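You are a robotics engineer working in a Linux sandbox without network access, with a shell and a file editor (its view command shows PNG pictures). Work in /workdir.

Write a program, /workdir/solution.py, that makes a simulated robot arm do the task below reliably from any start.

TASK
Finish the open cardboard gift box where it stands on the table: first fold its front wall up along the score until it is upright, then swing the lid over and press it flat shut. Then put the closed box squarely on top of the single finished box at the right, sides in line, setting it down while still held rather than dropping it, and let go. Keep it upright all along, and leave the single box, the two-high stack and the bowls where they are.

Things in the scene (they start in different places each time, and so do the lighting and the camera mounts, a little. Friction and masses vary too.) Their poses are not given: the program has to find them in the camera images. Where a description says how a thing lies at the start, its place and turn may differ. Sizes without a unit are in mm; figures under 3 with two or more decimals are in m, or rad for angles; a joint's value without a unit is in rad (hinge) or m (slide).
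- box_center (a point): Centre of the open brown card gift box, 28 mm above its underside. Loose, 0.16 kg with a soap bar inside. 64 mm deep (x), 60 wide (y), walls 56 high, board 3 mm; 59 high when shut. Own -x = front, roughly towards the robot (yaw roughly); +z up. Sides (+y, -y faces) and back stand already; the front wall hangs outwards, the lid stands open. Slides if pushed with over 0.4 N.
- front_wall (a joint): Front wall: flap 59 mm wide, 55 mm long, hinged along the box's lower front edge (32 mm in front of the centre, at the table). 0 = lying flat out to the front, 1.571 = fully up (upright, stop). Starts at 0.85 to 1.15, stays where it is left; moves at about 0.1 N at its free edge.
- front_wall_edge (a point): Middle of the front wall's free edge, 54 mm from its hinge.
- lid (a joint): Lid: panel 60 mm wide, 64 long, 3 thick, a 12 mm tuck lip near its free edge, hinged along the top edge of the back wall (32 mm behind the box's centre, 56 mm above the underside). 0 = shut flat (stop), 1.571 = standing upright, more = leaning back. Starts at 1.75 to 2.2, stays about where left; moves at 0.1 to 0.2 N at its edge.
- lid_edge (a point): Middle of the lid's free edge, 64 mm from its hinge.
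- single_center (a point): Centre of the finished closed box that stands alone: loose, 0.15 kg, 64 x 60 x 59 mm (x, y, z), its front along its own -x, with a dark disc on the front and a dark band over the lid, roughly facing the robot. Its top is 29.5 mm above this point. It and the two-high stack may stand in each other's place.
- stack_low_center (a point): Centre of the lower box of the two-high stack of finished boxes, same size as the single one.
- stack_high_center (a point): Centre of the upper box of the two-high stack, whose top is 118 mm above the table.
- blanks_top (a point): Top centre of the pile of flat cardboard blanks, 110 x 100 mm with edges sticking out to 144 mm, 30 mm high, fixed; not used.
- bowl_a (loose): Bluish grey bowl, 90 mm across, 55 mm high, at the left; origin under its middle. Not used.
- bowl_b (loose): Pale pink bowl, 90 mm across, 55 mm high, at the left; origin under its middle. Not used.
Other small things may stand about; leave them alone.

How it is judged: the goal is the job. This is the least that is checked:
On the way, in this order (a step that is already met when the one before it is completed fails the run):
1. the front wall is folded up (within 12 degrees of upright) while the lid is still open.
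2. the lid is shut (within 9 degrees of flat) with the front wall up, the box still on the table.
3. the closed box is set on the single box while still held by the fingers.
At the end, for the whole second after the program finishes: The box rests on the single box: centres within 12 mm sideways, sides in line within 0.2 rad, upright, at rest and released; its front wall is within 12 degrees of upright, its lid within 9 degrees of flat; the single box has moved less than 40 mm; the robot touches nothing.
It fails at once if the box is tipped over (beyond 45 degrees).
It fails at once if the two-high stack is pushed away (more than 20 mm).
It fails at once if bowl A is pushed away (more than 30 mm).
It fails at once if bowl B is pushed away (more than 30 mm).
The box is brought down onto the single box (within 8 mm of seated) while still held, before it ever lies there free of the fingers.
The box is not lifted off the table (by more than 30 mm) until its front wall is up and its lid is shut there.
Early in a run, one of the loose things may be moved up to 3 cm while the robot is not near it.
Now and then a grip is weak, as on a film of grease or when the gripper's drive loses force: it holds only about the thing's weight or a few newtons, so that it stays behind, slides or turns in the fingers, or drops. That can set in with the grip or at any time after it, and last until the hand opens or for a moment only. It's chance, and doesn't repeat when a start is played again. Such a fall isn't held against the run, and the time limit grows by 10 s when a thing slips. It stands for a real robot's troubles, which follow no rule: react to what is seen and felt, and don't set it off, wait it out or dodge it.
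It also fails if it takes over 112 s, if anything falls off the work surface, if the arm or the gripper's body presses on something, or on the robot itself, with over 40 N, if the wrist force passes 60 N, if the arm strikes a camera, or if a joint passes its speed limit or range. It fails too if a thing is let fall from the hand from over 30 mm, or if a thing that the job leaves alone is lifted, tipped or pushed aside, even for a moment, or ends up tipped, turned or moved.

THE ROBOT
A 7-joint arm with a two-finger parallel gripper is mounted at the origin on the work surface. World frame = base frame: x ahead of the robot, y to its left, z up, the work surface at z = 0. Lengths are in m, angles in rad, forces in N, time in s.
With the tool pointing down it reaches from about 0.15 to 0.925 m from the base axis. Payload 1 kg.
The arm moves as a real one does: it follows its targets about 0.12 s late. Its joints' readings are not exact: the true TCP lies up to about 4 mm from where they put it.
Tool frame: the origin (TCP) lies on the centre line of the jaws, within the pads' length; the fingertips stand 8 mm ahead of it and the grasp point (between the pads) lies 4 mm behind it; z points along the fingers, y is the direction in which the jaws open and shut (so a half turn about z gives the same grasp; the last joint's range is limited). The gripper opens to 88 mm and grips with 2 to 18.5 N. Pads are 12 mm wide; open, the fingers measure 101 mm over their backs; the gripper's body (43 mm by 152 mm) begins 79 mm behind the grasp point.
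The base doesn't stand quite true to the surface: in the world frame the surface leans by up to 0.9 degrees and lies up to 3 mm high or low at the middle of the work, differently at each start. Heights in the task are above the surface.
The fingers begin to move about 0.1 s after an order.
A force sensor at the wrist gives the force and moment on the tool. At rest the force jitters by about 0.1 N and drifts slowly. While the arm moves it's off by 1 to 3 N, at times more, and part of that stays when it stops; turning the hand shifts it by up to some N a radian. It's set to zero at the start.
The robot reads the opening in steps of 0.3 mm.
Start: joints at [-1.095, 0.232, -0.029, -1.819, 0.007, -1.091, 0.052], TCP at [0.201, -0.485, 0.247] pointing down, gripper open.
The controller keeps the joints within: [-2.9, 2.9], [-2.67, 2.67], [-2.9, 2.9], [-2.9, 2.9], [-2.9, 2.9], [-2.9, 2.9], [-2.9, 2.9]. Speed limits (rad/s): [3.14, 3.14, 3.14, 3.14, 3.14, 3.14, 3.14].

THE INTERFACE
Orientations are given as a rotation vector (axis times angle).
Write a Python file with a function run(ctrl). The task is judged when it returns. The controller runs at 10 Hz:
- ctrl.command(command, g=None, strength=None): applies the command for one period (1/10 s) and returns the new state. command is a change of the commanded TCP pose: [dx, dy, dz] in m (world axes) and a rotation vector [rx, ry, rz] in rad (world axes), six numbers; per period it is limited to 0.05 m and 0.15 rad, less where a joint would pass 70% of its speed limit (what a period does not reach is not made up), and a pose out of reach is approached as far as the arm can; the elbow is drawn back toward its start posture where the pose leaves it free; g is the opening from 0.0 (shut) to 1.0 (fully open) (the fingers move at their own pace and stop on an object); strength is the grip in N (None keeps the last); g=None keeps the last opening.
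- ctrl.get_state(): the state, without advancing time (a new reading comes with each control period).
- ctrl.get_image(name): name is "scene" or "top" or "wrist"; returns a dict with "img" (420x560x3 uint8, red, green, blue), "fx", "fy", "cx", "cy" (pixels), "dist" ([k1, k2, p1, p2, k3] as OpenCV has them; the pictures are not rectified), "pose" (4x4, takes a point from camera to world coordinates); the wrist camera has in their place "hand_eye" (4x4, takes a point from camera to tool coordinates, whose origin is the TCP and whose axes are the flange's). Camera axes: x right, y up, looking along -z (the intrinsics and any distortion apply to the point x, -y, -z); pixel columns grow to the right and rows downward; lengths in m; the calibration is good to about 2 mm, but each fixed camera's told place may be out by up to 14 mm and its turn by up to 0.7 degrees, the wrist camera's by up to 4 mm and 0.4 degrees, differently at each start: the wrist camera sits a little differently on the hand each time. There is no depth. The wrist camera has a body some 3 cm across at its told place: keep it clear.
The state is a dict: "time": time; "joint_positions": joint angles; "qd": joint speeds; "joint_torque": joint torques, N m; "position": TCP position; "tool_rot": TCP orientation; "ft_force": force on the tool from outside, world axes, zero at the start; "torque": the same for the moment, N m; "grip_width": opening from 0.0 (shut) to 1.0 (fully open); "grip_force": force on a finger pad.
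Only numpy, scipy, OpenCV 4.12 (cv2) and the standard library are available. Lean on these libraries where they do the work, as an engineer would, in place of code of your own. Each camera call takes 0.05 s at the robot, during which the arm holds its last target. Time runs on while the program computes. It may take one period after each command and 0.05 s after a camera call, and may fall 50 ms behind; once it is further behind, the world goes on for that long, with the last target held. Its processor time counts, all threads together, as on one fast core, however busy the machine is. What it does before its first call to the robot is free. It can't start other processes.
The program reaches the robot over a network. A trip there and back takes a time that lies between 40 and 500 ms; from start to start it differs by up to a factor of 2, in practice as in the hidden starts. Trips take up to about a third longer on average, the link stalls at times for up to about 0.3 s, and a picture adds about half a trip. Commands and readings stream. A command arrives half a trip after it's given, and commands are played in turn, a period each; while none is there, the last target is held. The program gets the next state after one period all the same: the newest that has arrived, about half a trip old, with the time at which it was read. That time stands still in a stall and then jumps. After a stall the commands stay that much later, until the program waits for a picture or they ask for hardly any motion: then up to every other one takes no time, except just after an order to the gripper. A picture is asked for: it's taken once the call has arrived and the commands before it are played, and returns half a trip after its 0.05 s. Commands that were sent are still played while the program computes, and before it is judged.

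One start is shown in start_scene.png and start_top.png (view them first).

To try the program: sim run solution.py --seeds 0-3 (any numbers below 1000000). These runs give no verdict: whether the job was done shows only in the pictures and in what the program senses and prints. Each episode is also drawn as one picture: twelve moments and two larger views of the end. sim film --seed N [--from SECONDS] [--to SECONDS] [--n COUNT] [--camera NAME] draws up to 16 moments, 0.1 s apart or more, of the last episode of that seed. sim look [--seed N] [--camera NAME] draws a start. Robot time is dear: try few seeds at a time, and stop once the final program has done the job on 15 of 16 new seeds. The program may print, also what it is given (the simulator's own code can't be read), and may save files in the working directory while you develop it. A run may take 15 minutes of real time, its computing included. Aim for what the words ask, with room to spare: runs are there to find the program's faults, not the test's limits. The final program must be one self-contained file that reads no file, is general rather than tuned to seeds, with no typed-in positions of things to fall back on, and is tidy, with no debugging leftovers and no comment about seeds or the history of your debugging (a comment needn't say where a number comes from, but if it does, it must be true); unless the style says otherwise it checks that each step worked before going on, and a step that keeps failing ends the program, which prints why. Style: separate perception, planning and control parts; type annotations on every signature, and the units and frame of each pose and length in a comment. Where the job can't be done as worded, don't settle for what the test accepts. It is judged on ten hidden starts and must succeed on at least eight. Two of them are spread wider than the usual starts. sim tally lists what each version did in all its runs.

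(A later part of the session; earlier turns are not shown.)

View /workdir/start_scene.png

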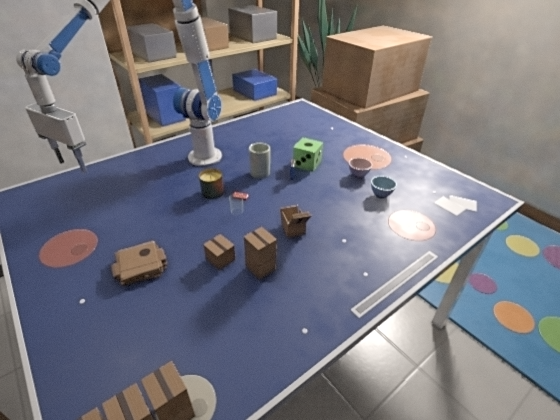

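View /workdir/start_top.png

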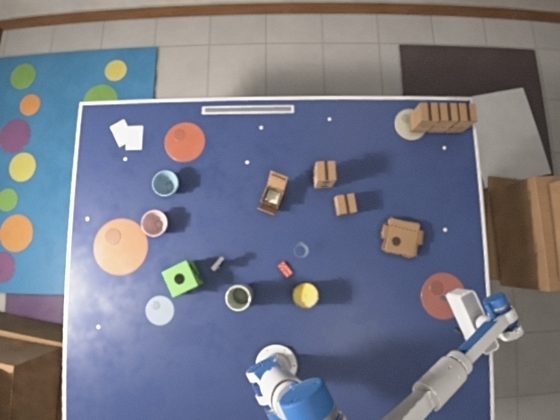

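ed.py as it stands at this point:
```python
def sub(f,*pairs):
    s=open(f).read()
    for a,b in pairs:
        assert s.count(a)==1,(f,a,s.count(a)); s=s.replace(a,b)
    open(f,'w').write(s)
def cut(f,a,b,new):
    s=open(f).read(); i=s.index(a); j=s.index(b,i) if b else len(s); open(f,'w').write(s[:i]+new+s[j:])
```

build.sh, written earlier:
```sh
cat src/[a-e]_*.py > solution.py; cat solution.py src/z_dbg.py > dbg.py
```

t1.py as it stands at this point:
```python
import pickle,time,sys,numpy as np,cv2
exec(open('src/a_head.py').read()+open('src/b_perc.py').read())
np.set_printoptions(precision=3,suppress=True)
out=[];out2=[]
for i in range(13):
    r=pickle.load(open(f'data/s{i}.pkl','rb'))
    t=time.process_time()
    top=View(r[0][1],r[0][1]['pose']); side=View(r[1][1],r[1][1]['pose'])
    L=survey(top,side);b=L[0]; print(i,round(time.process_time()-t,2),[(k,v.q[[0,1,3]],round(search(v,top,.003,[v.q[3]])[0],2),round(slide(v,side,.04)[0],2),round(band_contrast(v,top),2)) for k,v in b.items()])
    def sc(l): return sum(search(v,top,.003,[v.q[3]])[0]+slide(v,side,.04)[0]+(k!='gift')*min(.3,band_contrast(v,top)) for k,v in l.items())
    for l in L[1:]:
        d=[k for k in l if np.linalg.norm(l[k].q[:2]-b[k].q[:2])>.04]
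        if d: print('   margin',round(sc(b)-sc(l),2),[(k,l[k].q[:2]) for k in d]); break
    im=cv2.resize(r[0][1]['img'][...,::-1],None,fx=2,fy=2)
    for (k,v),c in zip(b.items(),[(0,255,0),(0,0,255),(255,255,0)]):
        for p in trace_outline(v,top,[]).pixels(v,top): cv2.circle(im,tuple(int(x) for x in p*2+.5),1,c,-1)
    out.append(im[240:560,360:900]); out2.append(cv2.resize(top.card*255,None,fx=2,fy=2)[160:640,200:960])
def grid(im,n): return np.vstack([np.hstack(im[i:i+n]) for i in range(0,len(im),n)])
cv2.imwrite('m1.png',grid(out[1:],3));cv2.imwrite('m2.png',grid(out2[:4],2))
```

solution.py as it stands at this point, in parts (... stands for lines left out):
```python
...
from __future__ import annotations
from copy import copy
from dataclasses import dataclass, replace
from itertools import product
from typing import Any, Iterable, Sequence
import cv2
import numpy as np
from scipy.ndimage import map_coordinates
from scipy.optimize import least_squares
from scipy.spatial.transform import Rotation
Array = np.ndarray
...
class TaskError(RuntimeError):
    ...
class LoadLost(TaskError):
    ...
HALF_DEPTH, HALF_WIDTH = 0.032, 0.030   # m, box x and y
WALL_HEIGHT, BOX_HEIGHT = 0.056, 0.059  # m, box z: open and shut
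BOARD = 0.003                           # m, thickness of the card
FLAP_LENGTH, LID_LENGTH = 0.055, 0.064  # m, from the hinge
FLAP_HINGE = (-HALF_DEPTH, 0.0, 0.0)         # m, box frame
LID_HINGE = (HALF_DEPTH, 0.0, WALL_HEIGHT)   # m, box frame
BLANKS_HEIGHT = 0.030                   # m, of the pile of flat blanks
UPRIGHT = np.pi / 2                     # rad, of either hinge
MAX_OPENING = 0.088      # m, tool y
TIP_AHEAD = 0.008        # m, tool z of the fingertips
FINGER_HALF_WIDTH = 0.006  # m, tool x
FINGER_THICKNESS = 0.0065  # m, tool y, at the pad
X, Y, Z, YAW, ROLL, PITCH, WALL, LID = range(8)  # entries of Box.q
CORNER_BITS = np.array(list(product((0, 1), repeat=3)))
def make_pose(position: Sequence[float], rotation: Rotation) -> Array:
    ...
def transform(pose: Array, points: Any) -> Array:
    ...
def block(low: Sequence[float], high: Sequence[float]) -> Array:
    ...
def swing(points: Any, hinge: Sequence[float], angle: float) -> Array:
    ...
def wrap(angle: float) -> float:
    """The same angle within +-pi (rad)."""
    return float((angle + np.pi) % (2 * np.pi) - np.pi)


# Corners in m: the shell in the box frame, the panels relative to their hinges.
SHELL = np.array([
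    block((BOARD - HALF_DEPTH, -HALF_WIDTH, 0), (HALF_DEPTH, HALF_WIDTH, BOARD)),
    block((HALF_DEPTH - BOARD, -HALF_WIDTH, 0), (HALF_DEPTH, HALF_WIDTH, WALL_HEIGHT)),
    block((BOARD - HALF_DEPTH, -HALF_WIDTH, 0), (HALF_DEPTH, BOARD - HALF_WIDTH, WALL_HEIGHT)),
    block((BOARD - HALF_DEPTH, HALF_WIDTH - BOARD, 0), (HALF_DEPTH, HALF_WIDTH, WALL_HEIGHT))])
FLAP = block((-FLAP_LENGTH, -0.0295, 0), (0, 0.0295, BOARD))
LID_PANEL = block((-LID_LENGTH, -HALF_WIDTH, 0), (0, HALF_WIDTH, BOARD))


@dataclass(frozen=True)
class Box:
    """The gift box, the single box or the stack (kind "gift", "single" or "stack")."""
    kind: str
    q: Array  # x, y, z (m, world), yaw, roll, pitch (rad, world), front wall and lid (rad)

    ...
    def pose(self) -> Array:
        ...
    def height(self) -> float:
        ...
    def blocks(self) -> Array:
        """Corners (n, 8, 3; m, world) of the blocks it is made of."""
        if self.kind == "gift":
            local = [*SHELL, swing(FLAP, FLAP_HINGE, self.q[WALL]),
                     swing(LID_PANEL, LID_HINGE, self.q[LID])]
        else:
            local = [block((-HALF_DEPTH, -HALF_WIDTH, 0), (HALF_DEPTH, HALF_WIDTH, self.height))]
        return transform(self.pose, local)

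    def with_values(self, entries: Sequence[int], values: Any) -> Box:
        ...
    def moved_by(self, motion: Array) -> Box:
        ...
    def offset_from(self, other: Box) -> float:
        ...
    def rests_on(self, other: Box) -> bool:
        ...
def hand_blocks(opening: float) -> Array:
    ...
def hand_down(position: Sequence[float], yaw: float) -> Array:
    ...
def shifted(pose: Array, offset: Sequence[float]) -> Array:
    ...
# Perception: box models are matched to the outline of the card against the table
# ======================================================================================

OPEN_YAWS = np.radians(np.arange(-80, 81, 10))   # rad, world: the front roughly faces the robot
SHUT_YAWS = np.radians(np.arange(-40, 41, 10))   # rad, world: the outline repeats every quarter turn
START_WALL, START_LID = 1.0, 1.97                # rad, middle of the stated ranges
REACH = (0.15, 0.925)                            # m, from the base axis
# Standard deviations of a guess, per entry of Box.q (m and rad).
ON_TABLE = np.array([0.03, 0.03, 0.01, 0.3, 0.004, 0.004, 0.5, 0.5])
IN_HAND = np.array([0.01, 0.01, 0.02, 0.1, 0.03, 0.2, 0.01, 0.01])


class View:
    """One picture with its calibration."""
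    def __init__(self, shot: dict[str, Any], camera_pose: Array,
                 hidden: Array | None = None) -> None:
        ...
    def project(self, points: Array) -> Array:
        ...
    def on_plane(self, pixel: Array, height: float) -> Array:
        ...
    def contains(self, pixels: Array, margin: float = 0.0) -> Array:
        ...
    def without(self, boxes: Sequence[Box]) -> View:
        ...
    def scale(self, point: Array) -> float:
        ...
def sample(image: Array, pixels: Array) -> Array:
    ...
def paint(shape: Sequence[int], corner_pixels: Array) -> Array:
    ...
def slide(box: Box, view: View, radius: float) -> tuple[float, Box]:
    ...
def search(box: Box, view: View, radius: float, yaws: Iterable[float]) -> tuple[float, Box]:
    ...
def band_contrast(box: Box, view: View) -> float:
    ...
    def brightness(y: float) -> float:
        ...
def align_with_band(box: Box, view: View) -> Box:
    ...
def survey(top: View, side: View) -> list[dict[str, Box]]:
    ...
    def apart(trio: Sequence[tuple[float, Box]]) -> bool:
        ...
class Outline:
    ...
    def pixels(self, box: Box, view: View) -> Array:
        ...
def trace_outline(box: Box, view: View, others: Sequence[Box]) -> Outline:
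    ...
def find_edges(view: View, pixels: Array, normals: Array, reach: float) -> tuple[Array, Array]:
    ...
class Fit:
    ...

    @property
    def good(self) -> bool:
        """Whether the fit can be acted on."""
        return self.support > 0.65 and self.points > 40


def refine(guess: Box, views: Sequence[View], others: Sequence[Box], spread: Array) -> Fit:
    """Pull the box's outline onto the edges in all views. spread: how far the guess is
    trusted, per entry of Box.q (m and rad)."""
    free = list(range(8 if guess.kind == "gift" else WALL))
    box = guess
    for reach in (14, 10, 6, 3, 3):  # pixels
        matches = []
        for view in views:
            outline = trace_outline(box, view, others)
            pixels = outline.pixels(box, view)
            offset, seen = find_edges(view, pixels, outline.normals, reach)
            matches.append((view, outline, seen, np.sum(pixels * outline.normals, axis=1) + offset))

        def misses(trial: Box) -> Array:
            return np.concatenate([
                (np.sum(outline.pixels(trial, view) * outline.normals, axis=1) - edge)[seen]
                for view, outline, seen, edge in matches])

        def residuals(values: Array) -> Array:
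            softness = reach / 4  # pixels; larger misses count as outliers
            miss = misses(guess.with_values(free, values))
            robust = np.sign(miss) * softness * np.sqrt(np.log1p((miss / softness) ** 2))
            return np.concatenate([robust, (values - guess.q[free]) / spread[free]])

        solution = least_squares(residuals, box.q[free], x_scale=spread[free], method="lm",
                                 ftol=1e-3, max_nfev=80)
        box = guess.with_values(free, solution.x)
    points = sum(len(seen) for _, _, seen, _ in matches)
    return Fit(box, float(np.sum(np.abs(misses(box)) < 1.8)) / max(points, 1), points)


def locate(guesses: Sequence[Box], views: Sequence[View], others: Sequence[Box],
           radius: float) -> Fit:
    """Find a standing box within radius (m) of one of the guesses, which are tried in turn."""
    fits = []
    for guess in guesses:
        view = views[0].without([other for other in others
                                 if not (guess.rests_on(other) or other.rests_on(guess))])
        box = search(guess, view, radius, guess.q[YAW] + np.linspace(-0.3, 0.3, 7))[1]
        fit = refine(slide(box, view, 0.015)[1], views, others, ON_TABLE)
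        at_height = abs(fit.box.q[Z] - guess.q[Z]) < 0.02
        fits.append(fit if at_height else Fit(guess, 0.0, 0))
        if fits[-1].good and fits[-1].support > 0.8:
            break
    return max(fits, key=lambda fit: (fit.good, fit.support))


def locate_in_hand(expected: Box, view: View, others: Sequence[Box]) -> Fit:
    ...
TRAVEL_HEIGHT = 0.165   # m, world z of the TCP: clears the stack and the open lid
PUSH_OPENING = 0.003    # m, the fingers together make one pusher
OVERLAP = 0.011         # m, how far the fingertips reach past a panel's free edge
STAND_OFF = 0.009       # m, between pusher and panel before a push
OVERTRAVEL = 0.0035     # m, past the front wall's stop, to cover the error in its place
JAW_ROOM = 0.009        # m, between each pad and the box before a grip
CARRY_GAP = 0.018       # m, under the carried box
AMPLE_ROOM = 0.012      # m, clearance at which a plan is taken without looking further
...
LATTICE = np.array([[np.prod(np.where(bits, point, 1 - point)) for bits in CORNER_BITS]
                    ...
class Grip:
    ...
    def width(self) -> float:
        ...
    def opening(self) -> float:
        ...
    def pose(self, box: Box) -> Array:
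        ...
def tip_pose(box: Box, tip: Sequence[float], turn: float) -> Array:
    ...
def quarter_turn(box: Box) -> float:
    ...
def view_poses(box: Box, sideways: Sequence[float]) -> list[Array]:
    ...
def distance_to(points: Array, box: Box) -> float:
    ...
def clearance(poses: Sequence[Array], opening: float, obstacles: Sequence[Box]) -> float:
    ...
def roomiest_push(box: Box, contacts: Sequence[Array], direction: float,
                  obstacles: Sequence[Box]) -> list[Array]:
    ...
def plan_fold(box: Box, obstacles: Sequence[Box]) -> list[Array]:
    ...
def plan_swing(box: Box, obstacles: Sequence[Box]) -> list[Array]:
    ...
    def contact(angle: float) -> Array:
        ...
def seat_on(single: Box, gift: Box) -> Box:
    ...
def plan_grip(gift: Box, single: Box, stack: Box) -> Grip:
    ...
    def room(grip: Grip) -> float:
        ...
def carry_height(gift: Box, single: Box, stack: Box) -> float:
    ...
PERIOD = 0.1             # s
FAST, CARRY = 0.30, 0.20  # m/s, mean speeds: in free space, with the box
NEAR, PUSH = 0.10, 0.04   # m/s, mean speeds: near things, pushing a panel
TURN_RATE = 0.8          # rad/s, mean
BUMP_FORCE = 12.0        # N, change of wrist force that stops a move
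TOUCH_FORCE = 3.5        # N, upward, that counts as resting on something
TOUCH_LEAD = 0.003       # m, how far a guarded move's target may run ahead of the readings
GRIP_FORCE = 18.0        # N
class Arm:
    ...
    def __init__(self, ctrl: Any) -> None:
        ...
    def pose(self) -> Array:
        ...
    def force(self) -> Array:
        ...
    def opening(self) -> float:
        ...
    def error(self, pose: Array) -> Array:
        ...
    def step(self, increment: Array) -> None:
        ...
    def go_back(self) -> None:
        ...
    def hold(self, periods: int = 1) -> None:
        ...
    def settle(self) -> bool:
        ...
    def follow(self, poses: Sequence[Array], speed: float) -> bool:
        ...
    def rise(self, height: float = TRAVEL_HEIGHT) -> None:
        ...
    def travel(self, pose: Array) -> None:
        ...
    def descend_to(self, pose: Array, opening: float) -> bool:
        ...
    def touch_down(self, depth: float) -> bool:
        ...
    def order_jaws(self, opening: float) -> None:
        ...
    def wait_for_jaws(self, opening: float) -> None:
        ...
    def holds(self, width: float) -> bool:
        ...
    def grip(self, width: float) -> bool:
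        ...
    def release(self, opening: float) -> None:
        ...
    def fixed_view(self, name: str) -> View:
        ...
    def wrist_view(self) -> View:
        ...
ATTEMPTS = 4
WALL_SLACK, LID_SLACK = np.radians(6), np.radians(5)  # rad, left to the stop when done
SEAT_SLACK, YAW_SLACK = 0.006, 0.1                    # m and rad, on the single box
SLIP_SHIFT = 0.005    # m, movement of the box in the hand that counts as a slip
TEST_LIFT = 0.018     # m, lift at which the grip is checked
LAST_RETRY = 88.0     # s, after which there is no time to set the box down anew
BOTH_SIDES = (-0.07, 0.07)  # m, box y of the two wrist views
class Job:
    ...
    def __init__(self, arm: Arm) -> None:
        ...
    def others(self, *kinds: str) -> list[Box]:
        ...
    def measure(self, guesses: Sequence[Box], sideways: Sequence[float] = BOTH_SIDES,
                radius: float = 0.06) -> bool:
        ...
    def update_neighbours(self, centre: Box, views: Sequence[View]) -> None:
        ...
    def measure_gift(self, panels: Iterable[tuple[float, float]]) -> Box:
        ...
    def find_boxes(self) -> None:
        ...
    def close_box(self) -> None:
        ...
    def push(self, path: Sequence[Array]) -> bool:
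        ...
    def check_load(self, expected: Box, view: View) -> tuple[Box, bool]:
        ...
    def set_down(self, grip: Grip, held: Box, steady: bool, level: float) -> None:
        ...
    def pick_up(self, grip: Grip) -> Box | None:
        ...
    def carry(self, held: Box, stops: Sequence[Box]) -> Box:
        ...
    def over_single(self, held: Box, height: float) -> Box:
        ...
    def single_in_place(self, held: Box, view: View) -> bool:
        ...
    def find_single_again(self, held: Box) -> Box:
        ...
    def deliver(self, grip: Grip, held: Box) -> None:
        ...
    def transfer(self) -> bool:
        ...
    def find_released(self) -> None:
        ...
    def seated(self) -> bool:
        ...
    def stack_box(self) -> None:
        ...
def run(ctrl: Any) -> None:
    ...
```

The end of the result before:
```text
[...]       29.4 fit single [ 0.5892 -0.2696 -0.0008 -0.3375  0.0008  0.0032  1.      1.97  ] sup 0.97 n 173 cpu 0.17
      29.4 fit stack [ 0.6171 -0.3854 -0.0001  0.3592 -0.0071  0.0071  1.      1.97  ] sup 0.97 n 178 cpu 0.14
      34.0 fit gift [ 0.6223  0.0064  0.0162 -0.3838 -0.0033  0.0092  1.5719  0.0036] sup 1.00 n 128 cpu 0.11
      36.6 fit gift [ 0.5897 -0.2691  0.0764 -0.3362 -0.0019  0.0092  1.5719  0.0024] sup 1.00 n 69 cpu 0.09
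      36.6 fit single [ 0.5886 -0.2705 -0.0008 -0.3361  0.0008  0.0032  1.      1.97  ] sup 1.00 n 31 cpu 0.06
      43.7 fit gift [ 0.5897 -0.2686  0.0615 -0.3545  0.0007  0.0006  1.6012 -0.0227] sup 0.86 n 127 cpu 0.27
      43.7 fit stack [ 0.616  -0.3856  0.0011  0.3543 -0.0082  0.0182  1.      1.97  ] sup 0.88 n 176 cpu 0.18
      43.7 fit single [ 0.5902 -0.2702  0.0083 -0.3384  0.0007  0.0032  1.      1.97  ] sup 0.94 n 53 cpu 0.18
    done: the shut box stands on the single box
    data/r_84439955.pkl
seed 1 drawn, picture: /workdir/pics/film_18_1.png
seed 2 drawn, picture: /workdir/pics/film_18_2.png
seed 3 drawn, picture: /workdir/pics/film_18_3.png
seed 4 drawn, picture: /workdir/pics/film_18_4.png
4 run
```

```bash
cd /workdir; cat > zoom.py <<'E'
import pickle,sys
exec(open('solution.py').read())
R=pickle.load(open(sys.argv[1],'rb'))
out=[]
for j in sys.argv[2:]:
  now,kind,g,q,vi,oth,spread,sup=R['fits'][int(j)]
  for i in (vi*2)[:2]:
    v=View(*R['shots'][i]); b=Box(kind,q); c=np.maximum(v.project(b.q[:3]+(0,0,.07)).astype(int)-(95,120),0); z=3
    im=cv2.resize(cv2.copyMakeBorder(R['shots'][i][0]['img'],0,300,0,300,0)[c[1]:c[1]+240,c[0]:c[0]+190,::-1],None,fx=z,fy=z,interpolation=cv2.INTER_CUBIC)
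    o=trace_outline(b,v,[Box(*x) for x in oth]); P=o.pixels(b,v); off,seen=find_edges(v,P,o.normals,3)
    for p,f,s in zip(P,off,seen): cv2.circle(im,tuple(int(round(x)) for x in (p-c+.5)*z-.5),2,(0,255,0) if s and abs(f)<1.8 else (0,0,255) if s else (255,255,0),-1)
    out.append(im)
cv2.imwrite('m1.png',np.vstack([np.hstack(out[0::2]),np.hstack(out[1::2])]))
E
python3 zoom.py data/r_86895504.pkl 3 5 8
```

View /workdir/m1.png

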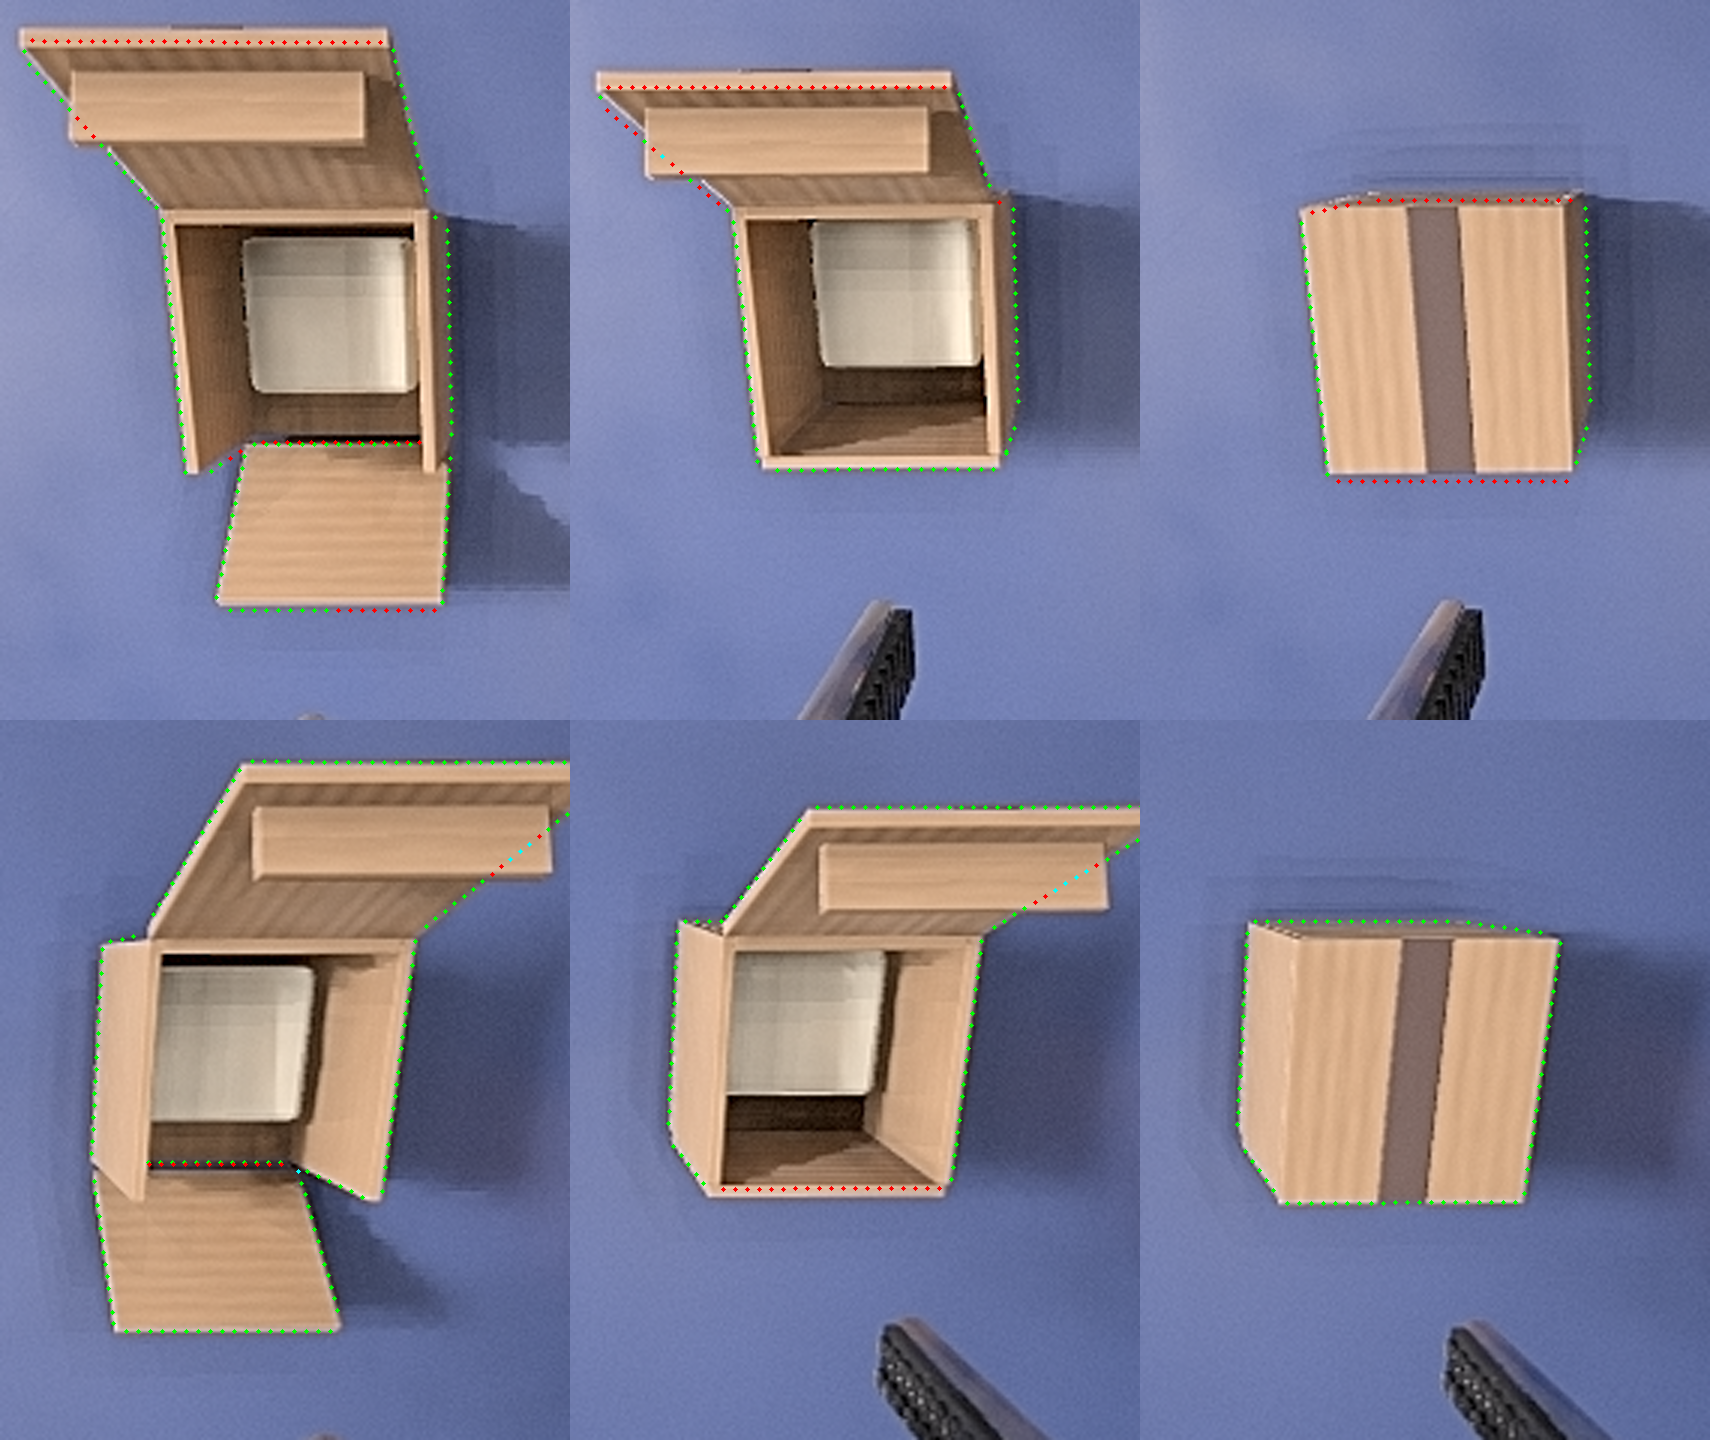

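```bash
cd /workdir; python3 - <<'E'
from ed import *
sub('src/a_head.py',("block((BOARD - HALF_DEPTH, -HALF_WIDTH, 0), (HALF_DEPTH, HALF_WIDTH, BOARD))","block((-HALF_DEPTH, -HALF_WIDTH, 0), (HALF_DEPTH, HALF_WIDTH, BOARD))"),
("(0, HALF_WIDTH, BOARD))\n","(0, HALF_WIDTH, BOARD))\nLID_LIP = block((-0.059, -0.026, -0.012), (-0.056, 0.026, 0))\n"),
("swing(LID_PANEL, LID_HINGE, self.q[LID])]","*swing([LID_PANEL, LID_LIP], LID_HINGE, self.q[LID])]"))
f='src/b_perc.py'
cut(f,'def refine','def locate(','''def refine(guess: Box, views: Sequence[View], others: Sequence[Box], spread: Array) -> Fit:
    """Pull the box's outline onto the edges in all views. spread: how far the guess is
    trusted, per entry of Box.q (m and rad). The views may shift a little against each other,
    since the camera's pose is not exact."""
    free = list(range(8 if guess.kind == "gift" else WALL))
    prior = np.concatenate([guess.q[free], np.zeros(2 * len(views))])
    trust = np.concatenate([spread[free], np.full(2 * len(views), VIEW_SHIFT)])

    def unpack(values: Array) -> tuple[Box, Array]:
        shifts = values[len(free):].reshape(-1, 2)
        return guess.with_values(free, values[:len(free)]), shifts - shifts.mean(axis=0)

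    def misses(values: Array) -> Array:
        box, shifts = unpack(values)
        return np.concatenate([
            (np.sum((outline.pixels(box, view) + shift) * outline.normals, axis=1) - edge)[seen]
            for view, shift, (outline, seen, edge) in zip(views, shifts, matches)])

    def residuals(values: Array, softness: float) -> Array:
        miss = misses(values)  # pixels; those beyond softness count as outliers
        robust = np.sign(miss) * softness * np.sqrt(np.log1p((miss / softness) ** 2))
        return np.concatenate([robust, (values - prior) / trust])

    best = prior
    for reach in (14, 10, 6, 3, 3):  # pixels
        box, shifts = unpack(best)
        matches = []
        for view, shift in zip(views, shifts):
            outline = trace_outline(box, view, others)
            pixels = outline.pixels(box, view) + shift
            offset, seen = find_edges(view, pixels, outline.normals, reach)
            matches.append((outline, seen, np.sum(pixels * outline.normals, axis=1) + offset))
        best = least_squares(residuals, best, x_scale=trust, method="lm", ftol=1e-3, max_nfev=80,
                             args=(reach / 4,)).x
    points = sum(len(seen) for _, seen, _ in matches)
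    return Fit(unpack(best)[0], float(np.sum(np.abs(misses(best)) < 1.5)) / max(points, 1), points)


''')
sub(f,("# Standard dev","VIEW_SHIFT = 0.5                                 # pixels, weight on a view's shift in a fit\n# Standard dev"),
("fits[-1].good and fits[-1].support > 0.8:","fits[-1].good and fits[-1].support > 0.92:"))
E
sh build.sh; cat > t4.py <<'E'
import pickle,sys,glob,time
exec(open('solution.py').read())
np.set_printoptions(precision=4,suppress=True,linewidth=200)
for fn in sorted(glob.glob('data/r_*')):
  R=pickle.load(open(fn,'rb')); print(fn); last=None
  for now,kind,g,q,vi,oth,spread,sup in R['fits']:
    if kind=='gift' and len(vi)==2:
        t=time.process_time();f=refine(Box(kind,g),[View(*R['shots'][i]) for i in vi],[Box(*o) for o in oth],spread); print('  %.1f'%now,f.box.q,'%.2f -> %.2f'%(sup,f.support),round(time.process_time()-t,2))
E
python3 t4.py
```

```text
data/r_84439955.pkl
  9.0 [ 0.6216  0.0065 -0.001  -0.3845 -0.0002  0.0025  1.0252  1.9245] 0.81 -> 0.96 0.43
  16.2 [ 0.6226  0.0072 -0.0011 -0.3838 -0.0003  0.004   1.5701  1.9293] 0.86 -> 0.95 0.37
  26.0 [ 0.622   0.0075 -0.0009 -0.3856 -0.0003  0.0119  1.5866 -0.0182] 0.94 -> 1.00 0.34
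  43.7 [ 0.5897 -0.2686  0.0611 -0.3434  0.0001  0.004   1.6011 -0.0335] 0.86 -> 0.99 0.35
data/r_84828508.pkl
  9.2 [ 0.6595  0.1001  0.0014 -0.4562  0.0078  0.0014  1.0293  2.0745] 0.81 -> 0.95 0.37
  16.8 [ 0.659   0.1002  0.0011 -0.4568  0.01    0.003   1.541   2.0782] 0.80 -> 0.96 0.35
  16.8 [ 0.659   0.1002  0.0011 -0.4562  0.0098  0.0032  1.7436  2.0779] 0.55 -> 0.71 0.32
  28.0 [ 0.6583  0.1005  0.0013 -0.457   0.0117  0.0089  1.5553 -0.0095] 0.85 -> 0.98 0.24
  47.8 [ 0.5853 -0.1779  0.0575  0.4075  0.0009 -0.0007  1.5483 -0.0102] 0.74 -> 1.00 0.21
  47.8 [ 0.5927 -0.2019  0.0049  0.3387  0.0001 -0.0009  1.2255  0.1228] 0.39 -> 0.42 0.39
  47.8 [ 0.5853 -0.1779  0.0574  0.4072  0.0009 -0.0009  1.5475 -0.0084] 0.74 -> 1.00 0.26
  47.8 [ 0.5853 -0.1779  0.0575  0.4072  0.0009 -0.0006  1.5481 -0.0101] 0.74 -> 1.00 0.27
  47.8 [ 0.5795 -0.2092  0.0033  0.3613  0.     -0.0002  1.5045  0.0785] 0.33 -> 0.35 0.29
  47.8 [ 0.5853 -0.1779  0.0574  0.4071  0.001  -0.0007  1.5473 -0.0081] 0.74 -> 1.00 0.28
data/r_86895504.pkl
  8.6 [ 0.6043 -0.0111  0.001   0.1751  0.0065 -0.0038  0.8882  1.9228] 0.80 -> 0.88 0.29
  16.0 [ 0.6047 -0.0104  0.0017  0.1736  0.007  -0.0052  1.5697  1.9242] 0.76 -> 0.87 0.26
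  16.0 [ 0.6048 -0.0103  0.0019  0.174   0.0063 -0.006   1.6037  1.9269] 0.49 -> 0.71 0.33
  27.2 [ 0.6048 -0.0102  0.0025  0.1748  0.0085 -0.0081  1.5505 -0.0115] 0.75 -> 1.00 0.23
  27.2 [ 0.6051 -0.01    0.0058  0.1777  0.0102 -0.0041  1.5617  1.627 ] 0.72 -> 0.61 0.39
  27.2 [ 0.6049 -0.0102  0.0025  0.1749  0.0085 -0.0078  1.582  -0.012 ] 0.75 -> 1.00 0.31
  27.2 [ 0.6049 -0.0102  0.0025  0.1748  0.0084 -0.0078  1.5824 -0.012 ] 0.72 -> 1.00 0.29
  27.2 [ 0.6049 -0.0102  0.0025  0.1749  0.0084 -0.0079  1.5807 -0.011 ] 0.75 -> 1.00 0.32
  46.3 [ 0.6036 -0.3037  0.0596  0.0937  0.0012 -0.0012  1.5514 -0.0181] 0.75 -> 1.00 0.23
  46.3 [ 0.5995 -0.2881  0.0196  0.0782  0.0002 -0.0001  1.3345 -0.0571] 0.42 -> 0.48 0.4
  46.3 [ 0.6036 -0.3037  0.0595  0.0935  0.0013 -0.0016  1.5505 -0.0156] 0.75 -> 1.00 0.26
  46.3 [ 0.6036 -0.3037  0.0597  0.0901  0.0011 -0.0013  1.5848 -0.0137] 0.75 -> 1.00 0.25
  46.3 [ 0.5805 -0.2876  0.0135  0.0752 -0.0002 -0.      1.6317 -0.0609] 0.47 -> 0.46 0.3
  46.3 [ 0.6036 -0.3037  0.0595  0.0897  0.0012 -0.0014  1.5849 -0.0117] 0.75 -> 1.00 0.26
data/r_87842598.pkl
  10.0 [ 0.6656  0.1649 -0.0007  0.7888  0.0115  0.0011  0.939   1.9382] 0.79 -> 0.97 0.26
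  17.5 [ 0.666   0.1654 -0.0009  0.7918  0.0137  0.0019  1.5204  1.9377] 0.83 -> 0.85 0.26
  28.6 [ 0.6652  0.1648 -0.0009  0.7871  0.0119 -0.0003  1.5409  0.0182] 0.91 -> 0.93 0.21
  49.5 [ 0.5123 -0.1717  0.0602 -0.3719 -0.0006  0.0009  1.5413  0.0109] 1.00 -> 0.99 0.22
data/r_92737125.pkl
  8.6 [ 0.5955 -0.0113  0.0043 -0.5825  0.0128  0.0032  1.0929  2.1632] 0.86 -> 0.96 0.26
  15.1 [ 0.5962 -0.0107  0.0039 -0.5811  0.0158  0.0026  1.4791  2.1612] 0.88 -> 0.94 0.23
  29.6 [ 0.5956 -0.0097  0.004  -0.5809  0.0148  0.0056  1.4937  0.0053] 0.99 -> 1.00 0.21
  43.9 [ 0.6248 -0.2151  0.0615  0.2722  0.0018 -0.0003  1.4924 -0.0042] 1.00 -> 1.00 0.23
```

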